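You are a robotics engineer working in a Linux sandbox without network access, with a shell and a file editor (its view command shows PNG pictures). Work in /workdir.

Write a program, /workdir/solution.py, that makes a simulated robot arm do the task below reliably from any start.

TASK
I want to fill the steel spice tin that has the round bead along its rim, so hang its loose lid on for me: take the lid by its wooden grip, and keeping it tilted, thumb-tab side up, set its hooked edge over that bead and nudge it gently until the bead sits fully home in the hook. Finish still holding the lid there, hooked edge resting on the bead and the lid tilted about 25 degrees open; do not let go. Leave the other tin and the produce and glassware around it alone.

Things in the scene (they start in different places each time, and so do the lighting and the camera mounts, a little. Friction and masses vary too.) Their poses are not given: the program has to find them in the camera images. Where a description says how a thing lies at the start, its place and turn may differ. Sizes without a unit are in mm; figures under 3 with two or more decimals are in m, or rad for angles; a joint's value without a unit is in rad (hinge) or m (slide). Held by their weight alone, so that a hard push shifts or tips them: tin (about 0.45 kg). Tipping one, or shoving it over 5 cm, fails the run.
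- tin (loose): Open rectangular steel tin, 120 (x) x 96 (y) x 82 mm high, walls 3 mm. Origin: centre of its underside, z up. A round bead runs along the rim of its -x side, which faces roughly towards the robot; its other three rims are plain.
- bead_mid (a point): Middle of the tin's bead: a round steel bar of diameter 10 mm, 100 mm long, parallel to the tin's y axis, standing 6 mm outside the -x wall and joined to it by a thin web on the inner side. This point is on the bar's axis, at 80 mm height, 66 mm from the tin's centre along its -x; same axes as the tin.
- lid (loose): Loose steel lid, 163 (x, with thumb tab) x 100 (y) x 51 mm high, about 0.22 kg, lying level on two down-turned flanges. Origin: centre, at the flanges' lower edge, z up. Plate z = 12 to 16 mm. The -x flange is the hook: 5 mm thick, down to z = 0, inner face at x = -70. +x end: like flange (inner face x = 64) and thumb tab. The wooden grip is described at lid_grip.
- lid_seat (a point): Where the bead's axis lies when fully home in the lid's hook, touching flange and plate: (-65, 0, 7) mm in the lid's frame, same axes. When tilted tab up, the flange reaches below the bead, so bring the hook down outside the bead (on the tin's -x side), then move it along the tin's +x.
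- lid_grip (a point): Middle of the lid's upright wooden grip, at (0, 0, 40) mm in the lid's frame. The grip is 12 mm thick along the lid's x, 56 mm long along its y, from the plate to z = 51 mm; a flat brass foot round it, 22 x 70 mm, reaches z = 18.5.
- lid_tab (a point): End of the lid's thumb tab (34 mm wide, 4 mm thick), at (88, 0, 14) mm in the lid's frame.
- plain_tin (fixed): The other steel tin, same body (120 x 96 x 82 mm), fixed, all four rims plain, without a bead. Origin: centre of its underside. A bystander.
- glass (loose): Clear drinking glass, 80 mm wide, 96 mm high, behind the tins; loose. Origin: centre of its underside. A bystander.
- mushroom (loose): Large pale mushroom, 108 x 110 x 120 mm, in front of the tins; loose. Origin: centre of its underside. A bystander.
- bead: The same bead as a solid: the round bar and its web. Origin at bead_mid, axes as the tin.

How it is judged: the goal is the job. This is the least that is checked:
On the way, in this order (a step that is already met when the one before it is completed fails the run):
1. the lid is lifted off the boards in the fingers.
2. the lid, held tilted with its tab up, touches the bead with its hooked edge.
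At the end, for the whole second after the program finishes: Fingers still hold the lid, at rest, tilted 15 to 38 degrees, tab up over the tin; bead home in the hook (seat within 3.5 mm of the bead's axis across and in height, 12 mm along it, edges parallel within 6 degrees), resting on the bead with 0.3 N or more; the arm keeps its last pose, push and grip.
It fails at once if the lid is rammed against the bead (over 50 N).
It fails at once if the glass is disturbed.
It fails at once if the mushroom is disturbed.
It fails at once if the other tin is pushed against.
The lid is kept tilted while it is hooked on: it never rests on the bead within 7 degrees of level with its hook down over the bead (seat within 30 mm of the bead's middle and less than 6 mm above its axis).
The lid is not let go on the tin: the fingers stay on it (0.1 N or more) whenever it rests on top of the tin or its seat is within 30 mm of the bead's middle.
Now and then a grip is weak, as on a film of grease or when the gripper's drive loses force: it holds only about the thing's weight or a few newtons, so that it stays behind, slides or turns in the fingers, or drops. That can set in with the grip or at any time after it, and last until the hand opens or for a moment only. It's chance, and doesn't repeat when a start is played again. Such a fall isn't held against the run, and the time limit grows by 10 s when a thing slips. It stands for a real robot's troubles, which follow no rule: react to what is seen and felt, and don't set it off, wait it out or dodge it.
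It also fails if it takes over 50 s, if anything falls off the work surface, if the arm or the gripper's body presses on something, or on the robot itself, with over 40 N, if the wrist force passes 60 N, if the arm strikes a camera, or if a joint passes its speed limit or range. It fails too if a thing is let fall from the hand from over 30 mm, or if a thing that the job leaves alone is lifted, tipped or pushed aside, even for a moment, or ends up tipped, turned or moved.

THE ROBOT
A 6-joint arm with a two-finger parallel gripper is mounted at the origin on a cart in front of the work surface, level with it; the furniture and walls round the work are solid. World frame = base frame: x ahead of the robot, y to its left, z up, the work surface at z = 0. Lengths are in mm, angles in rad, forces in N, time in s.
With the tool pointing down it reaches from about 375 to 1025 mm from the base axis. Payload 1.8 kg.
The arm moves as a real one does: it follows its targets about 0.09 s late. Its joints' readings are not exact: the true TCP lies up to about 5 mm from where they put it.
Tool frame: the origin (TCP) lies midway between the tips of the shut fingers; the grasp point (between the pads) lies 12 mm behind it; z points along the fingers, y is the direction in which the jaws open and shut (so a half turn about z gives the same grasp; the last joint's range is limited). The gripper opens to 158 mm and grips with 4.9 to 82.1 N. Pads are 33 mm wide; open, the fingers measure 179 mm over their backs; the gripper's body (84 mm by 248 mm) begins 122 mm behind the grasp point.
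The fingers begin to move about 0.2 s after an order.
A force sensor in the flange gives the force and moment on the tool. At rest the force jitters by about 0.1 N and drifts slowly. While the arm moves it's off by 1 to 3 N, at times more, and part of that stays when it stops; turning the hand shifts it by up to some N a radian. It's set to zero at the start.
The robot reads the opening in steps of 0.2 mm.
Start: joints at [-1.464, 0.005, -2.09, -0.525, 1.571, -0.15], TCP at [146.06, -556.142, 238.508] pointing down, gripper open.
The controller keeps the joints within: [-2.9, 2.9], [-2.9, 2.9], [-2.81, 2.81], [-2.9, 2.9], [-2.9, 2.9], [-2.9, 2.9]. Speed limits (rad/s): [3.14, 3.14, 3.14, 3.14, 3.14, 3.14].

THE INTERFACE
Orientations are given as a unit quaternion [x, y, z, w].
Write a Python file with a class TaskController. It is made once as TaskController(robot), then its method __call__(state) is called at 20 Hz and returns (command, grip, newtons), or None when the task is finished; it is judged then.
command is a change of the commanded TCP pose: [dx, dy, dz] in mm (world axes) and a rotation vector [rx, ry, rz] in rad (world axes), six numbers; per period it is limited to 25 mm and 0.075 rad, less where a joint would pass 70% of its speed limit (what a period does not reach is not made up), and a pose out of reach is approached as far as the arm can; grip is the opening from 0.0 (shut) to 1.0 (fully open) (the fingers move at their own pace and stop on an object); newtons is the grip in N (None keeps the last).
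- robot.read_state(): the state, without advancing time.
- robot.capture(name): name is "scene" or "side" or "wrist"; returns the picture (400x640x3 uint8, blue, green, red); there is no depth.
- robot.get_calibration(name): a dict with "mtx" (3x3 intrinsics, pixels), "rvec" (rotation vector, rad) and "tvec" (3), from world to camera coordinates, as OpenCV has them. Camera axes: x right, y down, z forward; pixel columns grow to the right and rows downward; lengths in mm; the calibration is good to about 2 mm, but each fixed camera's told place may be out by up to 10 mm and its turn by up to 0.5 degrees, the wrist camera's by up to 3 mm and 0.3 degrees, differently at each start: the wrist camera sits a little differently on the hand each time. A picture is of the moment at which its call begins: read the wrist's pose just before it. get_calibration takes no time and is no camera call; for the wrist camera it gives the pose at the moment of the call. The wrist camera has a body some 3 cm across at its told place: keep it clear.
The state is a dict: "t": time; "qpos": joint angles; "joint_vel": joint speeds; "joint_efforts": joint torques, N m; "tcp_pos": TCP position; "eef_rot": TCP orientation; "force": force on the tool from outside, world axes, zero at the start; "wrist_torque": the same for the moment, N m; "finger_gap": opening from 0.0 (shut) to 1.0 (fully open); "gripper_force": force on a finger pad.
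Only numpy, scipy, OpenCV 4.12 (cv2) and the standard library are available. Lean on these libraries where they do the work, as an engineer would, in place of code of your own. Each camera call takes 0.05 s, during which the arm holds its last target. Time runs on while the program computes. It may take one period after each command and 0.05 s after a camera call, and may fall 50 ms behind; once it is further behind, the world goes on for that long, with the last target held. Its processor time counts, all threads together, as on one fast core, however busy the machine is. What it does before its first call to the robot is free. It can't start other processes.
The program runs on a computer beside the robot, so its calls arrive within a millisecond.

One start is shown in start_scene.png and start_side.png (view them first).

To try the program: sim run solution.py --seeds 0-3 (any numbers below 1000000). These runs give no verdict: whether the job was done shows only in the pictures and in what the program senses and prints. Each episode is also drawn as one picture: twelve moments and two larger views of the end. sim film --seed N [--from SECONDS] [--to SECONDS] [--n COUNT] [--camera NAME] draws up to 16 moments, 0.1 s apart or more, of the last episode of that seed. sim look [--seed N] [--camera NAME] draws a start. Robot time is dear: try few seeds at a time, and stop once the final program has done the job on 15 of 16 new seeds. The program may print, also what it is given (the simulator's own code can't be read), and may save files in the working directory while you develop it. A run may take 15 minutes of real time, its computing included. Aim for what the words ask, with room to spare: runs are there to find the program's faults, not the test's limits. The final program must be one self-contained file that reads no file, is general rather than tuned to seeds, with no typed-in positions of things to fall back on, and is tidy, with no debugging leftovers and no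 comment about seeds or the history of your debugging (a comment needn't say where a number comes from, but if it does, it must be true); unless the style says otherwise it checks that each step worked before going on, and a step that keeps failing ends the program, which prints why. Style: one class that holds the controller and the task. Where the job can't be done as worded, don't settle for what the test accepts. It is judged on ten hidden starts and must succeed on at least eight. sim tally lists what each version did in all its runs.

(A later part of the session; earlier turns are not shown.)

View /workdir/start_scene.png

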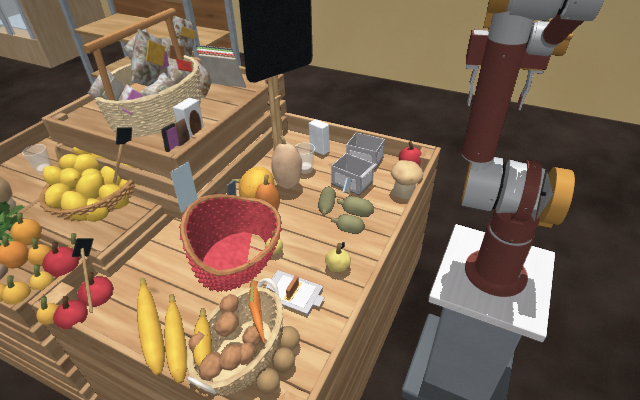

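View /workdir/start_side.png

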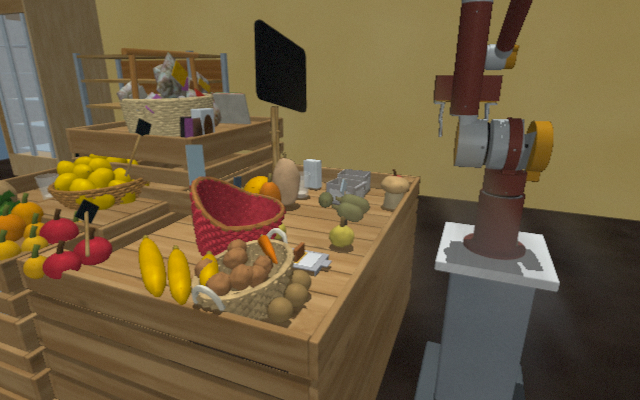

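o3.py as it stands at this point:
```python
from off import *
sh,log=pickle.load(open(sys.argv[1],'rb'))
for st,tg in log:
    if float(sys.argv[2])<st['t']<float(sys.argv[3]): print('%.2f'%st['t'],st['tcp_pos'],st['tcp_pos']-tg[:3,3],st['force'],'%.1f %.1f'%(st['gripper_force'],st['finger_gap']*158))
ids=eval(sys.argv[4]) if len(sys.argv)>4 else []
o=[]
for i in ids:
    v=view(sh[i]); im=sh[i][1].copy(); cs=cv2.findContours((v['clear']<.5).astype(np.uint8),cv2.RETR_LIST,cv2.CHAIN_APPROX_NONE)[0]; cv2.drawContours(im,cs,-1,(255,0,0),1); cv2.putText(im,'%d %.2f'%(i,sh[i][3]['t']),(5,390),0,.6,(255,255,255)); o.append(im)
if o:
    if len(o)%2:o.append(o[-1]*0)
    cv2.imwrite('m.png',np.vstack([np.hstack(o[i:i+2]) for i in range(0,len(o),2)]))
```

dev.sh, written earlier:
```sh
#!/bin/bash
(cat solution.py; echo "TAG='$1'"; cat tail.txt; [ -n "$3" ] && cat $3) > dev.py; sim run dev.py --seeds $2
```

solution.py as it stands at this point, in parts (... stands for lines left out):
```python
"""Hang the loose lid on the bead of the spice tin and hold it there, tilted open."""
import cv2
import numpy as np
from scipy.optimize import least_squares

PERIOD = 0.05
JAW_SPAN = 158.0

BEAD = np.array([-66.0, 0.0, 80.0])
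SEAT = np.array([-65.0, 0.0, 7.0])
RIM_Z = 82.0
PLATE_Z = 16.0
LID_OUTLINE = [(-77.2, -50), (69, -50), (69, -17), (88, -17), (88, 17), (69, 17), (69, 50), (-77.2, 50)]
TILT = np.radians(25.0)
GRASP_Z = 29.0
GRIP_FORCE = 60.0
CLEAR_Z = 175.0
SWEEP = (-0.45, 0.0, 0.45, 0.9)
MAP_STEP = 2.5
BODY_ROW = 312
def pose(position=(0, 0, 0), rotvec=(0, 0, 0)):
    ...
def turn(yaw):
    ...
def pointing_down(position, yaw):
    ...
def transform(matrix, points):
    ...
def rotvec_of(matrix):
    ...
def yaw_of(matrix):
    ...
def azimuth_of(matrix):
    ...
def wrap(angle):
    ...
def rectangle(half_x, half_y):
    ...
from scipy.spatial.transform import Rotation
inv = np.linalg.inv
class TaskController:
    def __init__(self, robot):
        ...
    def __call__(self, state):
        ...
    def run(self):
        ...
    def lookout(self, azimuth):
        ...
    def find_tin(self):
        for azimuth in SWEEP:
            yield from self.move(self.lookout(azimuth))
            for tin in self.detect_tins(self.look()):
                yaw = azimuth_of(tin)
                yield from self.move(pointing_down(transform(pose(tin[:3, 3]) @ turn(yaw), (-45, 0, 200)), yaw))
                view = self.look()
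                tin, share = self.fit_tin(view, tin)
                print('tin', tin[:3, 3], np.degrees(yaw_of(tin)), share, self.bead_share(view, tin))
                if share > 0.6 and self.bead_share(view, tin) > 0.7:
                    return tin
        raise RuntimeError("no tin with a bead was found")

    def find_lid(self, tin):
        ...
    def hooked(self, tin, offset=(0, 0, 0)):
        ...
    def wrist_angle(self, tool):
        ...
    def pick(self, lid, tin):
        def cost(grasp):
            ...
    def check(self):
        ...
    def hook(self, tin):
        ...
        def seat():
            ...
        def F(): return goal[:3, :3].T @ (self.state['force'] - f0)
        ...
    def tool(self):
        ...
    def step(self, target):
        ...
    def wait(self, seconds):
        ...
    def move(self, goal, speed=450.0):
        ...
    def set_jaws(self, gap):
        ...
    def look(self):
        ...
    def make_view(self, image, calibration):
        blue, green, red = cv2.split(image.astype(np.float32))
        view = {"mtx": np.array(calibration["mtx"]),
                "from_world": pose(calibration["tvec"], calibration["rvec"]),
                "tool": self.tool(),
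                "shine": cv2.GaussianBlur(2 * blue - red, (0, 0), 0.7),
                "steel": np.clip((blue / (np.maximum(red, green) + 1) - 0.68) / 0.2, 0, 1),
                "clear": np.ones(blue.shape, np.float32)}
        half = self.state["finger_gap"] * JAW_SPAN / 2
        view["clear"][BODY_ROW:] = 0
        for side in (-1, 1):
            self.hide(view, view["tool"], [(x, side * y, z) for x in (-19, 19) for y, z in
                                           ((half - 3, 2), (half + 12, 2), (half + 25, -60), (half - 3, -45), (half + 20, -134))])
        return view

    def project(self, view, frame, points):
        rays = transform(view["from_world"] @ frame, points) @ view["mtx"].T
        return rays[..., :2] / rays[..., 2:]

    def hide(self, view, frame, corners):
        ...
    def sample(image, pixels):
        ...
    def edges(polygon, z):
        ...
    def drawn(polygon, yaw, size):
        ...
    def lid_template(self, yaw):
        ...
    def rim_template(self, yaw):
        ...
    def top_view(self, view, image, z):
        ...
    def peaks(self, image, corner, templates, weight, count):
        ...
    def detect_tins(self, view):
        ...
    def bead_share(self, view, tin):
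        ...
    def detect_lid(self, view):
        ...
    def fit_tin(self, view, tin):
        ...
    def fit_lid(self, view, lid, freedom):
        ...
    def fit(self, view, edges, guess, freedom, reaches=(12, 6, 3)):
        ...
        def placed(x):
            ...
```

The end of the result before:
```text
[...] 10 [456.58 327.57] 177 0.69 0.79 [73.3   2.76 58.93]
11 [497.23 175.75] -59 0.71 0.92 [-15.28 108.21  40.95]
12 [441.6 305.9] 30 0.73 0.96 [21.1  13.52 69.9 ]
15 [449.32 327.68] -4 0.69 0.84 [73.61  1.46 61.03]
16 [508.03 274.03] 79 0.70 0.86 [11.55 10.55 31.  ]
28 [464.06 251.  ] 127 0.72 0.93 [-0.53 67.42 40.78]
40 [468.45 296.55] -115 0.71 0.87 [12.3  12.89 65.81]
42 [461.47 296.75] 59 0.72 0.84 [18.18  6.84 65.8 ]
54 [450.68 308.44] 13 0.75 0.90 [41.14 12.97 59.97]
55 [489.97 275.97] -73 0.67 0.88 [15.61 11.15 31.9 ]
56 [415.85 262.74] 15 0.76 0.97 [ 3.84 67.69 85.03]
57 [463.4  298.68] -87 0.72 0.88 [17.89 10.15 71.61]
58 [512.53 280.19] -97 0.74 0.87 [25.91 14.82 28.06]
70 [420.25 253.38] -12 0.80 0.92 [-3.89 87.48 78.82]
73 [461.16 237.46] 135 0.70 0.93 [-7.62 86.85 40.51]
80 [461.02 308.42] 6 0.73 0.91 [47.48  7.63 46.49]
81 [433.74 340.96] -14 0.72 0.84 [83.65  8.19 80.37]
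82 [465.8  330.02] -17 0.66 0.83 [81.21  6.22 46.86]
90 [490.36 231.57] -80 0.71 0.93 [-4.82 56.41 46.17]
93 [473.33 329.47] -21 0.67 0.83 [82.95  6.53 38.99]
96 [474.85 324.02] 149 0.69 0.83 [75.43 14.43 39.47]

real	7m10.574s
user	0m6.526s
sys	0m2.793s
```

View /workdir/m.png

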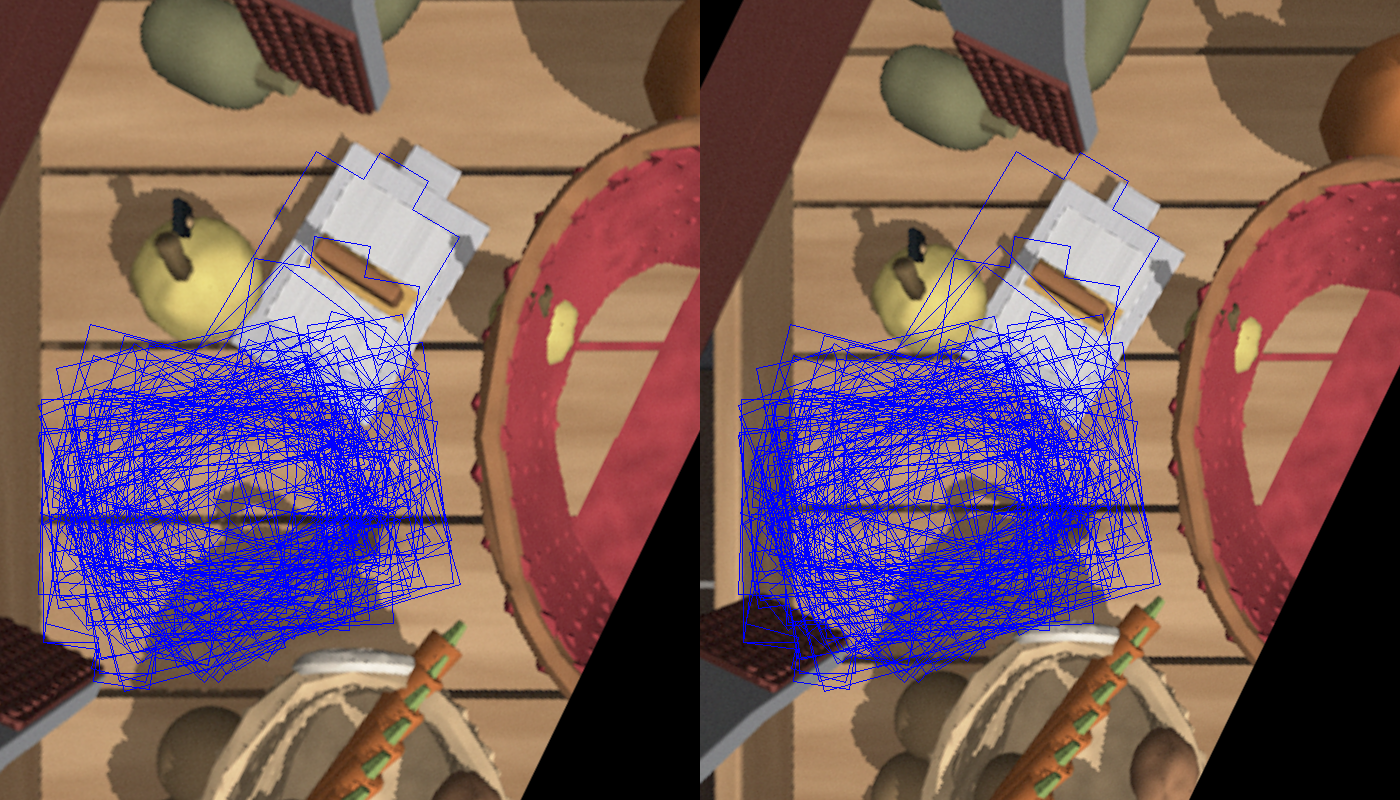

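```bash
cd /workdir; cat > solution.py <<'E'
"""Hang the loose lid on the bead of the spice tin and hold it there, tilted open.

The wrist camera finds the tin and the lid (template search, then a fit of their edges) and
watches the lid in the fingers. The hook is seated by a slow slanting push that ends on force.
Lengths are in mm, angles in rad, forces in N; poses are 4x4 matrices.
"""
import cv2
import numpy as np
from numpy.linalg import inv, norm
from scipy.optimize import least_squares
from scipy.spatial.transform import Rotation

# Robot
PERIOD = 0.05
JAW_SPAN = 158.0
WRIST_OFFSET = 0.17         # the last joint is about: hand's azimuth - hand's yaw - this
WRIST_RANGE = 2.7
TURN_SPEED = 1.3
ACCELERATION = 1500.0

# Tin and lid, each in its own frame
BEAD = np.array([-66.0, 0.0, 80.0])
RIM_Z = 82.0
SEAT = np.array([-65.0, 0.0, 7.0])
PLATE_Z = 16.0
FOOT_Z = 18.5
GRIP_TOP_Z = 51.0
GRIP_WIDTH = 12.0
LID_OUTLINE = [(-77.2, -50), (69, -50), (69, -17), (88, -17), (88, 17), (69, 17), (69, 50), (-77.2, 50)]

# Task
TILT = np.radians(25.0)
GRASP_Z = 28.0              # fingertips above the lid's origin
GRIP_FORCE = 60.0
READY_GAP = 44.0
CARRY_Z = 146.0             # lid's origin above the boards while it is carried
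BUMP_FORCE = 10.0
REST_FORCE = 3.0
SWEEP = (-0.45, 0.0, 0.45, 0.9)     # azimuths from which the boards in reach are searched
ATTEMPTS = 4

# Vision: how far a fit may stray from its guess (x, y, z, then turns about them)
MAP_STEP = 2.5
STANDING = (10, 10, 5, 0.005, 0.005, 0.1)
ANYHOW = (15, 15, 25, 0.25, 0.25, 0.15)
IN_HAND = (10, 10, 10, 0.2, 0.02, 0.05)


def pose(position=(0, 0, 0), rotvec=(0, 0, 0)):
    matrix = np.eye(4)
    matrix[:3, :3] = cv2.Rodrigues(np.array(rotvec, float))[0]
    matrix[:3, 3] = np.ravel(position)
    return matrix


def turn(yaw):
    return pose(rotvec=(0, 0, yaw))


def pointing_down(position, yaw):
    return pose(position, (0, 0, yaw)) @ pose(rotvec=(np.pi, 0, 0))


def at_height(matrix, z):
    return pose((0, 0, z - matrix[2, 3])) @ matrix


def transform(matrix, points):
    return np.asarray(points, float) @ matrix[:3, :3].T + matrix[:3, 3]


def rotvec_of(matrix):
    return Rotation.from_matrix(matrix[:3, :3]).as_rotvec()


def yaw_of(matrix):
    return np.arctan2(matrix[1, 0], matrix[0, 0])


def tilt_of(matrix):
    return np.arccos(min(abs(matrix[2, 2]), 1.0))


def azimuth_of(matrix):
    return np.arctan2(matrix[1, 3], matrix[0, 3])


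def wrist_angle(tool):
    return (azimuth_of(tool) - yaw_of(tool) - WRIST_OFFSET + np.pi) % (2 * np.pi) - np.pi


def rectangle(half_x, half_y):
    return [(-half_x, -half_y), (half_x, -half_y), (half_x, half_y), (-half_x, half_y)]


def grid(xs, ys, z):
    return np.array([(x, y, z) for x in xs for y in ys], float)


class TaskController:
    """Runs the task as a generator that yields one motion command per period."""

    def __init__(self, robot):
        cv2.setNumThreads(1)
        outer_rim = self.edges(rectangle(60, 48), RIM_Z)
        self.tin_edges = np.vstack([self.edges(rectangle(57, 45)[::-1], RIM_Z), outer_rim[outer_rim[:, 0] > -59]])
        self.lid_edges = np.vstack([self.edges(LID_OUTLINE, PLATE_Z), self.edges(rectangle(11, 35)[::-1], FOOT_Z)])
        self.rim_templates = [(yaw, self.rim_template(yaw)) for yaw in np.radians(np.arange(0, 180, 4))]
        self.lid_templates = [(yaw, self.lid_template(yaw)) for yaw in np.radians(np.arange(0, 360, 10))]

        self.robot = robot
        self.state = robot.read_state()
        self.target = self.tool()
        self.opening = 1.0
        self.camera_shift = 0.0     # error of the wrist camera's told place along the jaws
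        self.tin = None
        self.held = None            # the lid's pose in the tool frame
        self.steps = self.run()

    def __call__(self, state):
        self.state = state
        try:
            return next(self.steps), self.opening, GRIP_FORCE
        except StopIteration:
            return None
        except RuntimeError as reason:
            self.say(f"giving up: {reason}")
            return None

    def say(self, text):
        print(f"[{self.state['t']:5.2f} s] {text}")

    # ------------------------------------------------------------------ task

    def run(self):
        yield from self.find_tin()
        resting_place = None
        for _ in range(ATTEMPTS):
            lid = yield from self.find_lid()
            if resting_place is None:
                resting_place = lid
            if (yield from self.pick(lid)) and (yield from self.carry()) and (yield from self.hang()):
                return
            yield from self.put_down(resting_place)
        raise RuntimeError(f"the lid was not hung in {ATTEMPTS} attempts")

    def search_views(self):
        """Poses that look over the boards, the nearest first."""
        here = azimuth_of(self.target)
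        return [pointing_down((560 * np.cos(azimuth), 560 * np.sin(azimuth), 330), azimuth)
                for azimuth in sorted(SWEEP, key=lambda azimuth: abs(azimuth - here))]

    def find_tin(self):
        """Find the tins, and make sure of the bead from straight above, where no wall can pass for it."""
        for search_view in self.search_views():
            yield from self.move(search_view)
            self.measure_camera_shift(self.look())
            for tin in self.detect_tins(self.look()):
                yaw = azimuth_of(tin)
                above = transform(pose(tin[:3, 3], (0, 0, yaw)), (-45, 0, 200))
                yield from self.move(pointing_down(above, yaw))
                view = self.look()
                tin, share = self.fit(view, self.tin_edges, tin, STANDING)
                print('tin', tin[:3, 3], np.degrees(yaw_of(tin)), share, self.bead_share(view, tin), self.camera_shift) #DBG
                if share > 0.6 and self.bead_share(view, tin) > 0.7:
                    self.tin = tin
                    return
        raise RuntimeError("no tin with a bead was found")

    def find_lid(self):
        """Find the lid and measure it again from above its grip; the hand stays there."""
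        for search_view in self.search_views():
            yield from self.move(search_view)
            lid = self.detect_lid(self.look())
            if lid is not None:
                yaw = yaw_of(self.grasp(lid))
                yield from self.move(pointing_down(lid[:3, 3] + (0, 0, CARRY_Z + GRASP_Z), yaw))
                lid = self.detect_lid(self.look())
                if lid is not None:
                    return lid
        raise RuntimeError("the lid was not found lying grip up")

    def hooked(self, offset=(0, 0, 0)):
        """The lid's pose with its seat at this offset from the bead, in the tin's axes."""
        return self.tin @ pose(BEAD + offset, (0, -TILT, 0)) @ pose(-SEAT)

    def grasp(self, lid):
        """Of the two hand poses on the grip, the one that needs less turning and keeps the wrist in range."""
        def turning(hand):
            at_lid, at_tin = wrist_angle(lid @ hand), wrist_angle(self.hooked() @ hand)
            return abs(at_lid) > WRIST_RANGE, abs(at_lid - wrist_angle(self.target)) + abs(at_tin - at_lid)

        return lid @ min((pointing_down((0, 0, GRASP_Z), yaw) for yaw in (np.pi / 2, -np.pi / 2)), key=turning)

    def pick(self, lid):
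        grasp = self.grasp(lid)
        print('lid', lid[:3, 3], np.degrees([yaw_of(lid), tilt_of(lid)])) #DBG
        yield from self.set_jaws(READY_GAP)
        yield from self.move(grasp @ pose((0, 0, -40)), 250)
        if not (yield from self.move(grasp, 80, self.bump_guard())):
            self.say("the hand met something on its way down to the grip")
            return False
        yield from self.set_jaws(0.0, speed=80)
        self.held = inv(self.tool()) @ lid
        if self.grip_failing() or not self.track_lid():
            self.say("the grip did not take")
            return False
        bumped = self.bump_guard()
        for height, speed in ((lid[2, 3] + 25, 60), (max(CARRY_Z, lid[2, 3] + 40), 200)):
            goal = at_height(self.tool() @ self.held, height) @ inv(self.held)
            lifted = yield from self.move(goal, speed, lambda: self.grip_failing() or bumped())
            if self.slip() > 3 or not lifted:
                self.say("the lid did not come up with the fingers")
                return False
        return True

    def carry(self):
        """Bring the lid, tilted, over the tin and to one side of it, so that the camera sees both."""
        aside = -50 * np.sign(inv(self.held)[1, 0])
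        for height, speed in ((70, 350), (40, 150)):
            if not (yield from self.move_lid(self.hooked((15, aside, height)), speed)):
                return False
        view = self.look()
        self.hide(view, view["tool"] @ self.held, [(x, y, z) for x, y in LID_OUTLINE for z in (0, PLATE_Z)])
        tin, share = self.fit(view, self.tin_edges, self.tin, STANDING)
        d = inv(self.tin) @ tin; print('tin again', d[:3, 3], np.degrees(rotvec_of(d)), share, self.state['qpos']) #DBG
        if share < 0.5:
            self.say("the tin is not where it was")
            return False
        self.tin = tin
        return True

    def hang(self):
        """Lower the hook outside the bead and push it home along a slant that meets flange and plate."""
        for offset, speed in (((-9, 0, 30), 150), ((-9, 0, 4.5), 60)):
            if not (yield from self.move_lid(self.hooked(offset), speed)):
                return False
        home = self.hooked()
        slant = home[:3, :3] @ np.array([1.0, 0.0, -1.0]) / np.sqrt(2)
        free = yield from self.mean_force(0.3)
        for i in range(120):
            yield self.step(pose(0.25 * slant) @ self.target)
            print('s', self.seat_offset(), self.tin[:3, :3].T @ (self.state['force'] - free)) #DBG
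            if self.state['force'][2] - free[2] > REST_FORCE or self.seat_offset()[2] < -4:
                break
        for i in range(40):
            yield self.step(self.target)
            if i % 2 == 0: print('w', self.seat_offset(), self.tin[:3, :3].T @ (self.state['force'] - free)) #DBG
        self.slip()
        return True

    def seat_offset(self):
        """Where the seat is from the bead as last seen, along the tilted lid's axes."""
        return transform(inv(self.hooked()) @ self.tool() @ self.held, SEAT) - SEAT

    def put_down(self, place):
        """Set the lid back on the boards if it is still in the fingers, then open the hand and lift it clear."""
        if self.holding():
            lid = self.tool() @ self.held
            if norm((lid - place)[:2, 3]) > 25:
                yield from self.move(at_height(lid, max(lid[2, 3], CARRY_Z + 30 * (tilt_of(lid) > 0.2))) @ inv(self.held), 200, self.hand_empty)
                if self.holding():
                    yield from self.move(at_height(place, CARRY_Z) @ inv(self.held), 300, self.hand_empty)
            if self.holding():
                self.track_lid()
                bumped = self.bump_guard()
                yield from self.move(place @ inv(self.held), 120, lambda: bumped() or self.hand_empty())
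        yield from self.set_jaws(READY_GAP)
        yield from self.move(at_height(self.target, max(self.target[2, 3], CARRY_Z + GRASP_Z)), 250)
        self.opening = 1.0

    # ------------------------------------------------------------------ grip and force

    def gap(self):
        return self.state["finger_gap"] * JAW_SPAN

    def holding(self):
        return self.opening == 0 and self.gap() > GRIP_WIDTH / 2

    def hand_empty(self):
        return not self.holding()

    def grip_failing(self):
        return abs(self.gap() - GRIP_WIDTH) > 3 or self.state["gripper_force"] < GRIP_FORCE / 2

    def track_lid(self):
        """Measure the lid's pose in the fingers; False if it is not seen there."""
        view = self.look()
        lid, share = self.fit(view, self.lid_edges, view["tool"] @ self.held, IN_HAND, (24, 12, 6, 3))
        d = inv(view['tool'] @ self.held) @ lid; print('held %.2f' % self.state['t'], d[:3, 3], np.degrees(rotvec_of(d)), '%.2f %.1f %.1f' % (share, self.state['gripper_force'], self.gap()), self.state['force']) #DBG
        if share > 0.6:
            self.held = inv(view["tool"]) @ lid
        return share > 0.6

    def slip(self):
        """How far the lid's corners have moved in the fingers since the last look."""
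        corners = [(x, y, 0) for x, y in LID_OUTLINE]
        before = transform(self.held, corners)
        if not self.track_lid():
            return np.inf
        return norm(transform(self.held, corners) - before, axis=1).max()

    def bump_guard(self):
        free = np.array(self.state["force"])
        return lambda: norm(self.state["force"] - free) > BUMP_FORCE

    def mean_force(self, seconds):
        forces = []
        for command in self.wait(seconds):
            yield command
            forces.append(self.state["force"])
        return np.mean(forces, axis=0)

    def move_lid(self, goal, speed):
        bumped = self.bump_guard()
        arrived = yield from self.move(goal @ inv(self.held), speed, lambda: self.grip_failing() or bumped())
        if self.slip() > 3 or not arrived:
            self.say("the lid slipped or met something")
            return False
        return True

    # ------------------------------------------------------------------ motion

    def tool(self):
        return pose(self.state["tcp_pos"], Rotation.from_quat(self.state["eef_rot"]).as_rotvec())

    def step(self, target):
        command = np.r_[target[:3, 3] - self.target[:3, 3], rotvec_of(target @ inv(self.target))]
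        self.target = target
        return command

    def wait(self, seconds):
        for _ in range(round(seconds / PERIOD)):
            yield np.zeros(6)

    def move(self, goal, speed=450.0, stop=lambda: False):
        """Move in a straight line, turning the way round that the wrist allows; False if stop() cut it short."""
        start = self.target
        shift = goal[:3, 3] - start[:3, 3]
        spin = azimuth_of(goal) - azimuth_of(start) - wrist_angle(goal) + wrist_angle(start)
        lean = rotvec_of(inv(turn(spin) @ start) @ goal)
        seconds = max(1.5 * norm(shift) / speed, 1.5 * np.hypot(spin, norm(lean)) / TURN_SPEED,
                      np.sqrt(6 * norm(shift) / ACCELERATION), 0.2)
        progress, pace = 0.0, 1.0
        while progress < 1 and pace > 0.2:
            if pace < 1 or stop():
                pace *= 0.6
            progress = min(progress + pace * PERIOD / seconds, 1.0)
            eased = progress ** 2 * (3 - 2 * progress)
            target = turn(eased * spin) @ start @ pose(rotvec=eased * lean)
            target[:3, 3] = start[:3, 3] + eased * shift
            yield self.step(target)
        yield from self.wait(0.35)
        self.target = self.tool()
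        return pace == 1

    def set_jaws(self, gap, speed=400.0):
        """Order the opening at this pace and wait until the fingers stand still."""
        count = int(abs(gap - self.gap()) / (speed * PERIOD)) + 2
        for opening in np.linspace(self.gap(), gap, count)[1:] / JAW_SPAN:
            self.opening = opening
            yield np.zeros(6)
        yield from self.wait(0.25)
        for _ in range(20):
            before = self.gap()
            yield from self.wait(0.1)
            if abs(self.gap() - before) < 0.5:
                return

    # ------------------------------------------------------------------ pictures

    def look(self):
        self.state = self.robot.read_state()
        calibration = self.robot.get_calibration("wrist")
        return self.make_view(self.robot.capture("wrist"), calibration)

    def make_view(self, image, calibration):
        """A picture as three maps: shine (steel's brightness; wood is dark in it, lit or shaded),
        steel (1 where the colour is neutral) and clear (0 where the gripper is in the way)."""
        blue, green, red = cv2.split(image.astype(np.float32))
        tool = self.tool()
        view = {"tool": tool,
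                "mtx": np.array(calibration["mtx"]),
                "from_world": pose(calibration["tvec"], calibration["rvec"]) @ pose(self.camera_shift * tool[:3, 1]),
                "shine": cv2.GaussianBlur(2 * blue - red, (0, 0), 0.7),
                "steel": np.clip((blue / (np.maximum(red, green) + 1) - 0.68) / 0.2, 0, 1),
                "clear": np.ones_like(blue)}
        above_body = np.flatnonzero((red > 1.45 * green).mean(axis=1) < 0.8).max(initial=300)
        view["clear"][min(above_body, 360) - 24:] = 0
        finger = ((-3, 2), (12, 2), (25, -60), (20, -134), (-3, -45))
        for side in (-1, 1):
            self.hide(view, tool, [(x, side * (self.gap() / 2 + y), z) for x in (-19, 19) for y, z in finger])
        return view

    def hide(self, view, frame, corners):
        hull = cv2.convexHull(np.round(self.project(view, frame, corners)).astype(np.int32))
        cv2.fillConvexPoly(view["clear"], hull, 0)
        cv2.polylines(view["clear"], [hull], True, 0, 7)

    @staticmethod
    def project(view, frame, points):
        rays = transform(view["from_world"] @ frame, points) @ view["mtx"].T
        return rays[:, :2] / rays[:, 2:]

    @staticmethod
    def sample(image, pixels):
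        places = pixels.astype(np.float32).reshape(len(pixels), -1, 2)
        return cv2.remap(image, places, None, cv2.INTER_LINEAR).reshape(pixels.shape[:-1])

    def steel_share(self, view, frame, points):
        pixels = self.project(view, frame, points)
        seen = self.sample(view["clear"], pixels)
        return self.sample(view["steel"], pixels) @ seen / max(seen.sum(), 0.3 * len(seen))

    def measure_camera_shift(self, view):
        """Correct the camera's told place along the jaws from where it sees the pads' back edges."""
        facing_camera = view["tool"] @ pose(rotvec=(np.pi, 0, 0))
        edges = np.array([(x, side * (self.gap() / 2 + 3), 43, 0, side, 0)
                          for side in (-1, 1) for x in np.linspace(-10, 10, 20)])
        unmasked = dict(view, clear=np.ones_like(view["clear"]))
        pads, share = self.fit(unmasked, edges, facing_camera, (0, 10, 10, 0, 0, 0))
        if share > 0.8:
            self.camera_shift += (inv(view["tool"]) @ pads)[1, 3]

    # ------------------------------------------------------------------ finding things

    @staticmethod
    def drawn(polygon, yaw, size):
        corners = transform(turn(yaw), [(x, y, 0) for x, y in polygon])[:, :2] / MAP_STEP + size // 2
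        canvas = np.zeros((size, size), np.uint8)
        cv2.fillPoly(canvas, [np.round(corners * 16).astype(np.int32)], 255, cv2.LINE_AA, 4)
        return canvas.astype(np.float32) / 255

    def rim_template(self, yaw):
        rim = self.drawn(rectangle(59.5, 47.5), yaw, 67) - self.drawn(rectangle(55.5, 43.5), yaw, 67)
        return rim / rim.sum()

    def lid_template(self, yaw):
        lid, foot, box = (self.drawn(shape, yaw, 101) for shape in (LID_OUTLINE, rectangle(11, 35), rectangle(100, 62)))
        plate, around = lid - foot, box - lid
        return plate / plate.sum() - 0.5 * foot / foot.sum() - 0.7 * around / around.sum()

    @staticmethod
    def top_view(view, image, z):
        """The image laid on the level plane at height z round the hand, and that map's corner."""
        corner = view["tool"][:2, 3] - 350
        plane = view["from_world"] @ pose((*corner, z)) @ np.diag([MAP_STEP, MAP_STEP, 1, 1])
        size = int(700 / MAP_STEP)
        return cv2.warpPerspective(image * view["clear"], view["mtx"] @ plane[:3, [0, 1, 3]], (size, size),
                                   flags=cv2.INTER_LINEAR | cv2.WARP_INVERSE_MAP), corner

    @staticmethod
    def matches(image, corner, templates, least, weight=1.0):
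        """Level poses at which the turned templates match a top view, the best first."""
        scores = np.array([cv2.filter2D(image, -1, template, borderType=cv2.BORDER_CONSTANT)
                           for _, template in templates])
        best = scores.max(axis=0) * weight
        for _ in range(3):
            _, score, _, (u, v) = cv2.minMaxLoc(best)
            if score < least:
                return
            yaw = templates[scores[:, v, u].argmax()][0]
            yield pose((corner[0] + u * MAP_STEP, corner[1] + v * MAP_STEP, 0), (0, 0, yaw))
            cv2.circle(best, (u, v), int(60 / MAP_STEP), 0, -1)

    def bead_share(self, view, tin):
        return self.steel_share(view, tin, BEAD + grid([-1], np.linspace(-42, 42, 30), 0))

    def detect_tins(self, view):
        """Tins in the picture, found by their bright rims, the likeliest to have a bead first."""
        ridges = cv2.morphologyEx(view["shine"], cv2.MORPH_TOPHAT, np.ones((9, 9), np.uint8))
        ridges, corner = self.top_view(view, np.clip(ridges / 30, 0, 1) * view["steel"], RIM_Z)
        steel_inside = cv2.blur(self.top_view(view, view["steel"], RIM_Z)[0], (33, 33))
        tins = []
        for tin in self.matches(ridges, corner, self.rim_templates, 0.2, steel_inside):
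            if np.cos(yaw_of(tin) - azimuth_of(tin)) < 0:
                tin = tin @ turn(np.pi)
            tin, share = self.fit(view, self.tin_edges, tin, STANDING)
            if share > 0.55 and abs(tin[2, 3]) < 15:
                tins.append(tin)
        return sorted(tins, key=lambda tin: -self.bead_share(view, tin))

    def detect_lid(self, view):
        """The lid's pose, level on the boards or lying on other things after a fall; None if it is not seen."""
        plate = grid((-65, -45, -25, 25, 45, 60), np.linspace(-42, 42, 6), PLATE_Z)
        grip = grid((-2, 2), np.linspace(-22, 22, 8), GRIP_TOP_Z)
        for z in (0, 40, 80):
            steel, corner = self.top_view(view, view["steel"], z + PLATE_Z)
            for match in self.matches(steel, corner, self.lid_templates, 0.3):
                fits = [self.fit(view, self.lid_edges, at_height(match, z) @ turn(yaw), ANYHOW, (20, 12, 6, 3))
                        for yaw in (0, np.pi)]
                lid, share = max(fits, key=lambda fit: fit[1])
                print(' lid cand', z, lid[:3, 3], np.degrees([yaw_of(lid), tilt_of(lid)]), np.array([fits[0][1], fits[1][1], self.steel_share(view, lid, plate), self.steel_share(view, lid, grip)])) #DBG
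                if share < 0.6 or self.steel_share(view, lid, plate) < 0.8 or self.steel_share(view, lid, grip) > 0.3:
                    continue
                if lid[2, 3] < 8 and tilt_of(lid) < 0.06:
                    lid = self.fit(view, self.lid_edges, pose(lid[:3, 3], (0, 0, yaw_of(lid))), STANDING)[0]
                    lid = pose((*lid[:2, 3], 0), (0, 0, yaw_of(lid)))
                return lid
        return None

    @staticmethod
    def edges(polygon, z):
        """Points along a level polygon, each with the direction to its left, where the steel is."""
        rows = []
        for a, b in zip(np.array(polygon, float), np.roll(polygon, -1, axis=0)):
            length = norm(b - a)
            along = (b - a) / length
            rows += [(*(a + s * along), z, -along[1], along[0], 0) for s in np.linspace(3, length - 3, int(length / 4))]
        return np.array(rows)

    def fit(self, view, edges, guess, freedom, reaches=(12, 6, 3)):
        """Fit a thing's edges to the picture, searching ever fewer pixels across them.
        Returns its pose and the share of its visible edge points that agree."""
        points, along = edges[:, :3], np.cross(edges[:, 3:], (0, 0, 1))
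        rows = np.arange(len(points))
        change = np.zeros(6)

        def placed(x):
            return guess @ pose(*np.split(x * freedom, 2))

        for reach in reaches:
            pixels = self.project(view, placed(change), points)
            normal = (self.project(view, placed(change), points + along) - pixels)[:, ::-1] * (1, -1)
            normal /= norm(normal, axis=1, keepdims=True)
            offsets = np.linspace(-reach, reach, 37)
            lines = pixels[:, None] + offsets[:, None] * normal[:, None]
            rise = self.sample(view["clear"], lines) * (self.sample(view["shine"], lines + normal[:, None])
                                                        - self.sample(view["shine"], lines - normal[:, None]))
            best = (rise * np.exp(-0.7 * (offsets / reach) ** 2)).argmax(axis=1)
            visible = self.sample(view["clear"], pixels) > 0.99
            used = visible & (rise[rows, best] > 12)
            if used.sum() < 20:
                return guess, 0.0
            slopes = [np.sum((self.project(view, placed(change + 0.01 * axis), points) - pixels) * normal, axis=1) / 0.01
                      for axis in np.eye(6)]
            matrix = np.vstack([np.transpose(slopes)[used], np.eye(6)])
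            wanted = np.r_[offsets[best][used], -change]
            result = least_squares(lambda x: matrix @ x - wanted, np.zeros(6), lambda x: matrix.copy(),
                                   loss="cauchy", f_scale=reach / 5, max_nfev=15, ftol=1e-3)
            change = change + result.x
        self.dbg = (pixels[visible], lines[rows, best][used], result.fun[:-6], edges[used]) #DBG
        return placed(change), np.sum(np.abs(result.fun[:-6]) < 1.2) / max(visible.sum(), 0.4 * len(points))
E
./dev.sh b 11
```

```text
seed 11: ran (45.93 s, 0.23 s of it while the program computed)
  peaks (forces smoothed over 0.04 s; joint_speed as a share of its limit): {'wrist_N': 24.36, 'joint_speed': 0.27}
  printed:
    tin [ 586.21 -205.96    0.74] -15.027190861581516 1.0 1.0 1.5482938139465698
     lid cand 0 [ 584.65 -307.27   32.83] [-102.32   51.02] [0.29 0.35 0.66 0.  ]
     lid cand 40 [ 581.42 -306.02  -12.32] [-99.72  47.62] [0.08 0.35 0.67 0.  ]
     lid cand 40 [ 650.5  -215.09   16.91] [-10.82  33.44] [0.31 0.31 0.5  0.01]
     lid cand 40 [ 587.37 -196.05    9.58] [-15.05   1.72] [0.66 0.64 1.   1.  ]
     lid cand 80 [ 586.9  -309.5   126.19] [81.68 60.86] [0.29 0.09 0.5  0.92]
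     lid cand 80 [ 669.9  -205.77  -26.73] [-14.81   7.24] [0.27 0.19 0.59 0.  ]
     lid cand 0 [512.42 166.23  -2.71] [-57.84   0.97] [0.88 0.81 1.   0.  ]
     lid cand 0 [514.64 165.89  -1.43] [-57.73   0.8 ] [0.95 0.71 1.   0.  ]
    lid [514.62 165.97   0.  ] [-57.82   0.  ]
    held 11.53 [ 0.53  0.01 -1.39] [-0.33 -0.63 -0.04] 0.99 60.0 11.9 [ 2.87  1.63 -1.22]
    held 12.33 [ 0.39  2.63 -0.06] [ 2.95 -0.62 -0.27] 1.00 59.6 11.9 [11.38  4.97 -7.7 ]
    [12.33 s] the lid did not come up with the fingers
    held 12.38 [-0.02  0.02  0.01] [ 0.05 -0.07  0.02] 0.99 59.6 11.9 [11.3   5.54 -7.65]
     lid cand 0 [517.24 165.34  -1.19] [-57.73   0.49] [0.99 0.74 1.   0.  ]
     lid cand 0 [516.62 165.94  -1.88] [-57.85   0.52] [0.99 0.68 1.   0.  ]
    lid [516.72 166.01   0.  ] [-57.85   0.  ]
    held 21.28 [-0.47  0.39 -1.34] [-0.21 -0.8  -0.02] 1.00 60.0 11.9 [1.3  1.87 0.38]
    held 22.18 [-0.09  0.04 -0.13] [ 0.03  0.22 -0.21] 0.99 59.9 11.9 [10.55  6.82 -1.82]
    [22.18 s] the lid did not come up with the fingers
    held 22.23 [ 0.01 -0.01 -0.  ] [-0.01  0.03  0.01] 0.99 59.9 11.9 [10.76  6.89 -1.95]
     lid cand 0 [516.03 167.07  -1.27] [-58.3   0.5] [1.   0.73 1.   0.  ]
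     lid cand 0 [515.37 167.72  -1.81] [-58.28   0.33] [0.99 0.67 1.   0.  ]
    lid [515.41 167.76   0.  ] [-58.3   0. ]
    held 31.23 [-0.25  0.17 -1.42] [-0.35 -0.76  0.07] 1.00 60.0 11.9 [1.78 1.96 0.38]
    held 32.13 [-0.06  0.09 -0.13] [ 0.19  0.16 -0.24] 0.99 59.9 11.9 [11.47  6.48 -1.66]
    [32.13 s] the lid did not come up with the fingers
    held 32.18 [-0.01  0.    0.  ] [ 0.01 -0.02  0.03] 0.99 59.9 11.9 [11.17  6.18 -1.59]
     lid cand 0 [516.12 167.11  -1.05] [-58.34   0.56] [1.   0.74 1.   0.  ]
     lid cand 0 [515.39 167.69  -1.79] [-58.44   0.25] [0.99 0.67 1.   0.  ]
    lid [515.41 167.73   0.  ] [-58.46   0.  ]
    held 41.18 [-0.44  0.3  -1.37] [-0.18 -0.84 -0.02] 1.00 60.0 11.9 [2.34 1.24 0.47]
    held 42.08 [-0.08  0.01 -0.14] [-0.03  0.25 -0.19] 0.99 59.9 11.9 [10.19  6.83 -1.68]
    [42.08 s] the lid did not come up with the fingers
    held 42.13 [-0.02 -0.01 -0.01] [-0.02  0.04 -0.  ] 0.99 59.9 11.9 [10.46  6.93 -1.93]
    [44.63 s] giving up: the lid was not hung in 4 attempts
    saved b_18412257
seed 11 drawn, picture: /workdir/pics/film_5_11.png
1 run
```

```bash
cd /workdir; python3 o3.py d/b_18412257.pkl 10.2 13.3 | cut -c1-110; python3 o3.py d/b_18412257.pkl 21.2 22.4 | cut -c1-110
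```

```text
10.23 [512.91 165.03  26.45] [-1.71 -0.94 -1.55] [2.53 0.76 0.56] 0.0 44.0
10.28 [512.93 165.01  25.92] [-1.7  -0.96 -2.08] [2.08 1.4  0.91] 0.0 44.0
10.33 [513.25 165.11  26.18] [-1.38 -0.86 -1.82] [1.95 1.93 0.44] 0.0 44.0
10.38 [513.7  165.21  26.51] [-0.92 -0.76 -1.49] [2.14 1.88 1.1 ] 0.0 44.0
10.43 [513.51 165.06  26.34] [-1.11 -0.91 -1.66] [1.76 2.14 0.55] 0.0 44.0
10.48 [513.27 165.06  26.18] [-1.35 -0.91 -1.82] [1.75 1.63 0.15] 0.0 44.0
10.53 [513.54 165.15  26.38] [-1.08 -0.82 -1.62] [1.91 2.3  0.24] 0.0 44.0
10.58 [513.66 165.06  26.45] [-0.97 -0.91 -1.55] [2.18 1.66 0.68] 0.0 44.0
10.63 [513.4  165.08  26.26] [-0.26  0.02 -0.19] [ 1.71  1.54 -0.06] 0.0 44.0
10.68 [513.37 165.11  26.27] [-0.28  0.05 -0.19] [1.69 1.84 0.42] 0.0 44.0
10.73 [513.62 165.08  26.42] [-0.04  0.03 -0.03] [2.31 1.23 0.08] 0.0 44.0
10.78 [513.54 165.08  26.37] [-0.12  0.02 -0.08] [ 1.88  1.07 -0.27] 0.0 44.0
10.83 [513.36 165.11  26.25] [-0.29  0.05 -0.2 ] [ 1.7   1.56 -0.08] 0.0 41.7
10.88 [513.49 165.08  26.33] [-0.16  0.02 -0.12] [1.63 1.41 0.18] 0.0 38.6
10.93 [513.6  165.08  26.41] [-0.06  0.03 -0.05] [2.36 1.21 0.05] 0.0 35.0
10.98 [513.45 165.11  26.32] [-0.2   0.05 -0.14] [ 1.86  1.48 -0.04] 0.0 31.4
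11.03 [513.41 165.08  26.28] [-0.24  0.02 -0.17] [2.02 1.3  0.15] 0.0 27.8
11.08 [513.55 165.08  26.37] [-0.11  0.03 -0.08] [ 2.09  1.09 -0.03] 0.0 24.0
11.13 [513.54 165.1   26.37] [-0.12  0.05 -0.08] [1.89 1.34 0.12] 0.0 20.5
11.18 [513.43 165.08  26.29] [-0.22  0.03 -0.16] [ 1.44  1.48 -0.02] 0.0 16.7
11.23 [513.36 165.45  26.29] [-0.3   0.39 -0.17] [1.75 1.72 0.03] 0.4 13.1
11.28 [513.47 165.15  26.32] [-0.18  0.1  -0.13] [ 2.45  1.23 -1.1 ] 60.0 11.9
11.33 [513.53 165.01  26.32] [-0.13 -0.04 -0.13] [ 2.46  1.71 -0.87] 60.0 11.9
11.38 [513.51 165.01  26.31] [-0.15 -0.04 -0.14] [ 2.85  1.66 -1.13] 60.0 11.9
11.43 [513.52 165.01  26.32] [-0.14 -0.04 -0.14] [ 2.48  1.52 -0.68] 60.0 11.9
11.48 [513.52 165.01  26.32] [-0.14 -0.04 -0.14] [ 2.77  1.42 -1.22] 60.0 11.9
11.53 [513.52 165.01  26.32] [-0.13 -0.04 -0.13] [ 2.87  1.63 -1.22] 60.0 11.9
11.63 [513.52 165.01  26.32] [-0.13 -0.04 -0.57] [ 2.8   1.47 -0.91] 60.0 11.9
11.68 [513.52 165.01  26.32] [-0.13 -0.04 -1.77] [ 3.04  1.83 -1.43] 60.0 11.9
11.73 [513.31 164.95  26.49] [-0.33 -0.1  -3.45] [ 4.37  1.74 -6.71] 60.0 11.9
11.78 [512.97 164.78  27.39] [-0.66 -0.26 -4.89] [  6.87   3.46 -13.35] 60.1 11.9
11.83 [512.42 164.52  28.8 ] [-1.2  -0.53 -5.06] [ 10.89   4.42 -21.62] 60.9 11.9
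11.88 [511.86 164.38  30.43] [-1.75 -0.66 -4.43] [ 10.26   4.74 -25.29] 61.4 12.2
11.93 [511.59 164.71  31.94] [-2.02 -0.33 -3.54] [  8.16   5.15 -21.06] 60.6 12.2
11.98 [513.45 167.02  34.57] [-0.15  1.99 -1.28] [ 7.35  8.84 -6.43] 59.5 11.9
12.03 [515.26 166.72  37.09] [1.65 1.68 1.24] [ 9.82  6.42 -5.58] 59.6 11.9
12.08 [515.51 166.28  37.28] [1.9  1.24 1.43] [10.78  5.6  -6.87] 59.6 11.9
12.13 [515.51 166.36  37.4 ] [1.9  1.32 1.55] [11.28  5.99 -7.83] 59.6 11.9
12.18 [515.48 166.41  37.45] [1.88 1.37 1.6 ] [10.9   5.88 -7.91] 59.6 11.9
12.23 [515.5  166.32  37.29] [1.89 1.28 1.44] [11.16  5.4  -7.24] 59.6 11.9
12.28 [515.48 166.42  37.45] [1.87 1.38 1.6 ] [10.74  5.74 -7.7 ] 59.6 11.9
12.33 [515.49 166.36  37.35] [1.88 1.32 1.5 ] [11.38  4.97 -7.7 ] 59.6 11.9
12.48 [511.34 164.78  34.55] [-3.65 -1.3  -1.35] [ 2.02  2.03 -5.21] 60.0 11.9
12.53 [510.76 165.13  34.18] [-3.6  -0.58  0.1 ] [ 4.43  3.28 -6.13] 60.0 11.9
12.58 [510.97 165.46  34.14] [-2.96 -0.01  1.31] [ 4.98  3.31 -4.83] 60.0 11.9
12.63 [511.21 165.56  33.6 ] [-2.46  0.24  1.52] [ 4.45  3.94 -5.  ] 60.0 11.9
12.68 [511.59 165.42  33.25] [-1.92  0.19  1.62] [ 4.05  2.93 -4.49] 60.0 11.9
12.73 [511.75 165.05  32.65] [-1.77 -0.18  1.02] [ 4.21  2.92 -3.91] 60.0 11.9
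12.78 [511.72 164.61  32.05] [-1.79 -0.62  0.43] [ 4.46  2.65 -3.81] 60.0 11.9
12.83 [511.59 164.59  31.7 ] [-1.93 -0.64  0.07] [ 4.12  2.75 -3.12] 60.0 11.9
12.88 [511.44 164.59  31.38] [-2.08 -0.64 -0.25] [ 4.49  3.15 -3.2 ] 60.0 11.9
12.93 [511.29 164.51  31.05] [-2.23 -0.72 -0.57] [ 3.38  3.43 -2.58] 60.0 11.9
12.98 [511.31 164.51  30.97] [-2.21 -0.72 -0.66] [ 2.9   3.24 -1.8 ] 60.0 11.9
13.03 [511.35 164.47  30.87] [-2.16 -0.77 -0.76] [ 2.68  3.17 -0.72] 60.0 11.9
13.08 [511.41 164.38  30.81] [ 0.05 -0.08 -0.07] [ 2.21  3.47 -0.35] 60.0 11.9
13.13 [511.47 164.28  30.75] [ 0.11 -0.18 -0.12] [2.26 3.65 0.15] 60.0 11.9
13.18 [511.51 164.19  30.7 ] [ 0.16 -0.27 -0.17] [2.58 3.71 0.53] 60.0 11.9
13.23 [511.55 164.14  30.66] [ 0.2  -0.33 -0.21] [2.23 3.39 0.35] 60.0 11.9
13.28 [511.2  163.87  30.36] [-0.16 -0.59 -0.51] [1.37 1.89 0.54] 0.0 18.3
21.23 [516.03 166.51  28.37] [-0.23  0.37 -0.08] [1.05 2.41 0.84] 60.0 11.9
21.28 [516.04 166.5   28.38] [-0.23  0.37 -0.07] [1.3  1.87 0.38] 60.0 11.9
21.38 [516.04 166.5   28.38] [-0.22  0.37 -0.5 ] [1.2  1.83 0.64] 60.0 11.9
21.43 [516.03 166.5   28.38] [-0.21  0.35 -1.72] [1.48 2.14 0.65] 60.0 11.9
21.48 [515.8  166.47  28.58] [-0.43  0.29 -3.35] [ 1.92  1.41 -2.73] 60.0 11.9
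21.53 [515.06 166.38  29.38] [-1.15  0.17 -4.89] [ 2.18  1.62 -5.14] 60.0 11.9
21.58 [515.47 167.4   31.71] [-0.72  1.15 -5.27] [ 5.19  3.85 -8.27] 60.0 11.9
21.63 [516.41 168.36  35.11] [ 0.25  2.07 -4.78] [ 10.73   7.16 -12.05] 60.1 11.9
21.68 [517.25 169.42  38.65] [ 1.1   3.1  -3.03] [ 14.24   8.88 -15.42] 60.2 11.9
21.73 [517.76 170.07  41.74] [ 1.62  3.74 -1.03] [ 16.37   9.25 -16.33] 60.3 11.9
21.78 [518.35 170.7   44.55] [2.22 4.35 1.14] [ 8.83  7.81 -3.24] 59.9 11.9
21.83 [518.56 170.47  45.88] [2.43 4.12 2.09] [ 9.5   6.75 -1.69] 59.9 11.9
21.88 [518.48 170.32  46.34] [2.35 3.97 2.55] [10.51  7.18 -2.38] 59.9 11.9
21.93 [518.46 170.39  46.7 ] [2.33 4.04 2.91] [10.37  7.07 -2.29] 59.9 11.9
21.98 [518.46 170.34  46.68] [2.33 3.99 2.89] [10.17  7.01 -2.28] 59.9 11.9
22.03 [518.46 170.34  46.67] [2.33 3.99 2.87] [10.45  7.1  -2.22] 59.9 11.9
22.08 [518.45 170.37  46.71] [2.32 4.02 2.92] [10.67  7.04 -1.69] 59.9 11.9
22.13 [518.46 170.33  46.66] [2.33 3.99 2.87] [10.37  6.82 -1.69] 59.9 11.9
22.18 [518.45 170.36  46.7 ] [2.32 4.01 2.91] [10.55  6.82 -1.82] 59.9 11.9
22.33 [518.46 170.36  46.69] [0.41 0.44 1.53] [10.6   7.11 -1.74] 59.9 11.9
22.38 [518.46 170.34  46.67] [1.41 1.5  5.23] [10.69  6.87 -2.05] 59.9 11.9
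```

```bash
cd /workdir; python3 - <<'E'
s=open('solution.py').read()
def rep(a,b,n=1):
    global s
    assert s.count(a)>=1,a
    s=s.replace(a,b)
a=s.index("    def find_lid(self)"); b=s.index("    def hooked(")
s=s[:a]+'''    def find_lid(self, look_here):
        """Find the lid and measure it again from above its grip; the hand stays there.
        Returns its pose and the sideways shift that frees it from its neighbours."""
        for search_view in [self.target] * look_here + self.search_views():
            yield from self.move(search_view)
            lid = self.detect_lid(self.look())
            if lid is not None:
                yaw = yaw_of(self.grasp(lid))
                yield from self.move(pointing_down(lid[:3, 3] + (0, 0, CARRY_Z + GRASP_Z), yaw))
                view = self.look()
                lid = self.detect_lid(view)
                if lid is not None:
                    return lid, self.way_out(view, lid)
        raise RuntimeError("the lid was not found lying grip up")

'''+s[b:]
rep('''        for _ in range(ATTEMPTS):
            lid = yield from self.find_lid()
            if resting_place is None:
                resting_place = lid
            if (yield from self.pick(lid)) and''','''        for attempt in range(ATTEMPTS):
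            lid, way_out = yield from self.find_lid(look_here=attempt > 0)
            if resting_place is None:
                resting_place = pose(way_out) @ lid
            if (yield from self.pick(lid)) and (yield from self.lift(way_out)) and''')
a=s.index("        bumped = self.bump_guard()\n        for height, speed in ((lid"); b=s.index("    def carry(")
s=s[:a]+'''        return True

    def lift(self, way_out):
        """Lift the lid to carrying height, giving way sideways to anything that overhangs it."""
        free = np.array(self.state["force"])
        lid_z = (self.tool() @ self.held)[2, 3]
        heights = [(lid_z + 30, 60), (max(CARRY_Z, lid_z + 60), 200)]
        for _ in range(6):
            if way_out.any():
                yield from self.move(pose(way_out) @ self.target, 60, self.grip_failing)
            height, speed = heights[0]
            bumped = self.bump_guard()
            lifted = yield from self.move(at_height(self.target @ self.held, height) @ inv(self.held), speed,
                                          lambda: self.grip_failing() or bumped())
            if self.slip() > (3 if lifted else 10) or self.grip_failing():
                self.say("the lid did not come up with the fingers")
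                return False
            push = (self.state["force"] - free) * (1, 1, 0)
            way_out = 8 * push / norm(push) if norm(push) > 5 or not lifted else np.zeros(3)
            print('lift', lifted, push) #DBG
            heights = heights[lifted:]
            if not heights:
                return True
        self.say("the lid is caught under something")
        return False

'''+s[b:]
rep('''        self.target = self.tool()
        return pace == 1''','''        if pace == 1:
            self.target = self.tool()
        return pace == 1''')
rep('''                "clear": np.ones_like(blue)}''','''                "tint": cv2.blur(green, (5, 5)) / cv2.blur(red + 1, (5, 5)),
                "clear": np.ones_like(blue)}''')
rep('''"""A picture as three maps: shine (steel's brightness; wood is dark in it, lit or shaded),
        steel (1 where the colour is neutral) and clear (0 where the gripper is in the way)."""''','''"""A picture as four maps: shine (steel's brightness; wood is dark in it, lit or shaded), steel
        (1 where the colour is neutral), tint (green over red) and clear (0 where the gripper is in the way)."""''')
rep('''    @staticmethod
    def edges(''','''    def way_out(self, view, lid):
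        """A level shift away from produce seen right beside the lid, which may overhang it; zero if there is none."""
        outline = self.edges(LID_OUTLINE, 30)
        inward = outline[:, 3:]
        pixels = self.project(view, lid, outline[:, :3] - 5 * inward)
        tint = self.sample(view["tint"], pixels)
        foreign = ((np.abs(tint - np.median(tint)) > 0.07) & (self.sample(view["steel"], pixels) < 0.7)
                   & (self.sample(view["clear"], pixels) > 0.99))
        away = lid[:3, :3] @ inward[foreign].sum(axis=0) * (1, 1, 0)
        print('way out', foreign.sum(), away) #DBG
        return 12 * away / norm(away) if norm(away) > 3.5 else np.zeros(3)

    @staticmethod
    def edges(''')
rep("BUMP_FORCE = 10.0","BUMP_FORCE = 8.0")
rep('''            yield self.step(pose(0.25 * slant) @ self.target)
''','''            x, y, z = self.seat_offset()
            astray = (x + z - 1.5) / 2
            yield self.step(pose(0.25 * slant - 0.08 * home[:3, :3] @ (astray, y, astray)) @ self.target)
''')
open('solution.py','w').write(s)
E
./dev.sh c 11
```

```text
seed 11: stopped at 50.00 s: out of time (50.0 s, 0.29 s of it while the program computed)
  peaks (forces smoothed over 0.04 s; joint_speed as a share of its limit): {'wrist_N': 5.13, 'joint_speed': 0.41}
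  printed:
    tin [ 586.2  -205.95    0.67] -15.030683955085586 1.0 1.0 1.5482938139465698
     lid cand 0 [ 581.71 -306.    -21.05] [-100.63   46.83] [0.3  0.35 0.67 0.  ]
     lid cand 40 [ 581.88 -306.38   22.26] [-96.01  50.88] [0.29 0.31 0.67 0.  ]
     lid cand 40 [ 653.67 -213.66   20.59] [-9.47 26.16] [0.29 0.28 0.52 0.02]
     lid cand 40 [ 587.35 -196.22    9.51] [-15.1   1. ] [0.66 0.64 1.   1.  ]
     lid cand 80 [ 585.62 -312.49  105.87] [83.86 70.82] [0.23 0.1  0.5  0.98]
     lid cand 80 [ 671.88 -202.09  -41.86] [-13.41   9.2 ] [0.26 0.17 0.55 0.  ]
     lid cand 0 [512.39 166.18  -2.9 ] [-57.81   0.86] [0.88 0.8  1.   0.  ]
     lid cand 0 [514.57 165.88  -1.65] [-57.74   0.83] [0.97 0.68 1.   0.  ]
    way out 12 [10.16  6.39  0.  ]
    lid [514.61 165.98   0.  ] [-57.82   0.  ]
    held 11.48 [ 0.54  0.02 -1.38] [-0.29 -0.64 -0.06] 0.99 60.0 11.9 [ 2.5   1.33 -1.02]
    held 13.28 [-0.05 -0.07 -0.16] [-0.13  0.12  0.02] 0.99 60.0 11.9 [ 1.24  1.73 -2.82]
    lift True [-1.26  0.4  -0.  ]
    held 14.58 [-0.01 -0.01 -0.05] [-0.03  0.06  0.02] 0.99 60.0 11.9 [ 1.53  1.31 -2.72]
    lift True [-0.96 -0.02 -0.  ]
    held 16.83 [ 0.18 -0.19 -0.49] [-0.5  -0.21 -0.04] 0.94 60.0 11.9 [-0.59  3.31 -2.74]
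    held 17.58 [-0.11  0.38  0.74] [1.   0.2  0.03] 0.89 60.0 11.9 [ 0.7   3.44 -2.9 ]
    tin again [ 3.25 -3.04  0.16] [-0.02 -0.   -0.05] 1.0 [-0.64  0.25 -2.4  -1.47  1.73 -1.92]
    held 18.58 [-0.24  2.73  0.61] [-2.97 -1.44 -1.28] 0.61 60.0 11.9 [-0.47  2.41 -2.46]
    [18.58 s] the lid slipped or met something
    held 21.68 [ 0.23 -2.82 -0.94] [2.56 1.36 1.27] 0.99 60.0 11.9 [ 1.1   1.15 -2.6 ]
     lid cand 0 [525.66 171.92  -1.63] [-57.83   0.52] [0.99 0.69 1.   0.  ]
     lid cand 0 [525.58 171.94  -1.55] [-57.82   0.75] [0.99 0.69 1.   0.  ]
    way out 2 [1.69 1.06 0.  ]
    lid [525.65 172.04   0.  ] [-57.89   0.  ]
    held 30.93 [ 0.01  0.12 -1.45] [-0.01 -0.57  0.04] 0.99 50.3 11.9 [ 1.57  1.75 -0.  ]
    held 32.08 [-0.09 -0.13 -0.11] [-0.31  0.19 -0.01] 0.99 50.1 11.9 [ 1.87  1.71 -2.54]
    lift True [ 0.31 -0.03 -0.  ]
    held 33.38 [-0.01  0.06  0.02] [ 0.02 -0.01 -0.04] 0.99 50.1 11.9 [ 1.58  1.48 -3.39]
    lift True [ 0.01 -0.27 -0.  ]
    held 35.68 [ 0.15  0.05 -0.31] [-0.06 -0.4  -0.08] 0.91 50.1 11.9 [-0.41  3.57 -2.94]
    held 36.43 [ 0.01 -0.12 -0.18] [-0.27  0.08  0.  ] 0.94 50.1 11.9 [-0.32  3.21 -2.71]
    tin again [0.03 0.04 0.15] [-0.02 -0.01 -0.01] 1.0 [-0.64  0.25 -2.39 -1.47  1.73 -1.92]
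    held 37.48 [-0.37  3.24  1.52] [ 0.76 -1.39 -1.25] 0.64 50.1 11.9 [ 0.34  2.93 -2.58]
    [37.48 s] the lid slipped or met something
    held 40.58 [ 0.27 -3.13 -0.96] [-0.32  1.64  1.3 ] 0.99 50.1 11.9 [ 1.9   1.63 -2.73]
     lid cand 0 [525.08 171.86  -1.78] [-57.83   0.46] [0.99 0.7  1.   0.  ]
     lid cand 0 [525.06 171.85  -1.95] [-57.69   0.81] [0.99 0.7  1.   0.  ]
    way out 3 [1.16 1.91 0.  ]
    lid [524.87 171.85   0.  ] [-57.77   0.  ]
    held 49.84 [ 0.36  0.47 -1.47] [-0.11 -0.62  0.08] 1.00 60.0 11.9 [ 1.27  1.9  -0.19]
seed 11 drawn, picture: /workdir/pics/film_6_11.png
1 run
```

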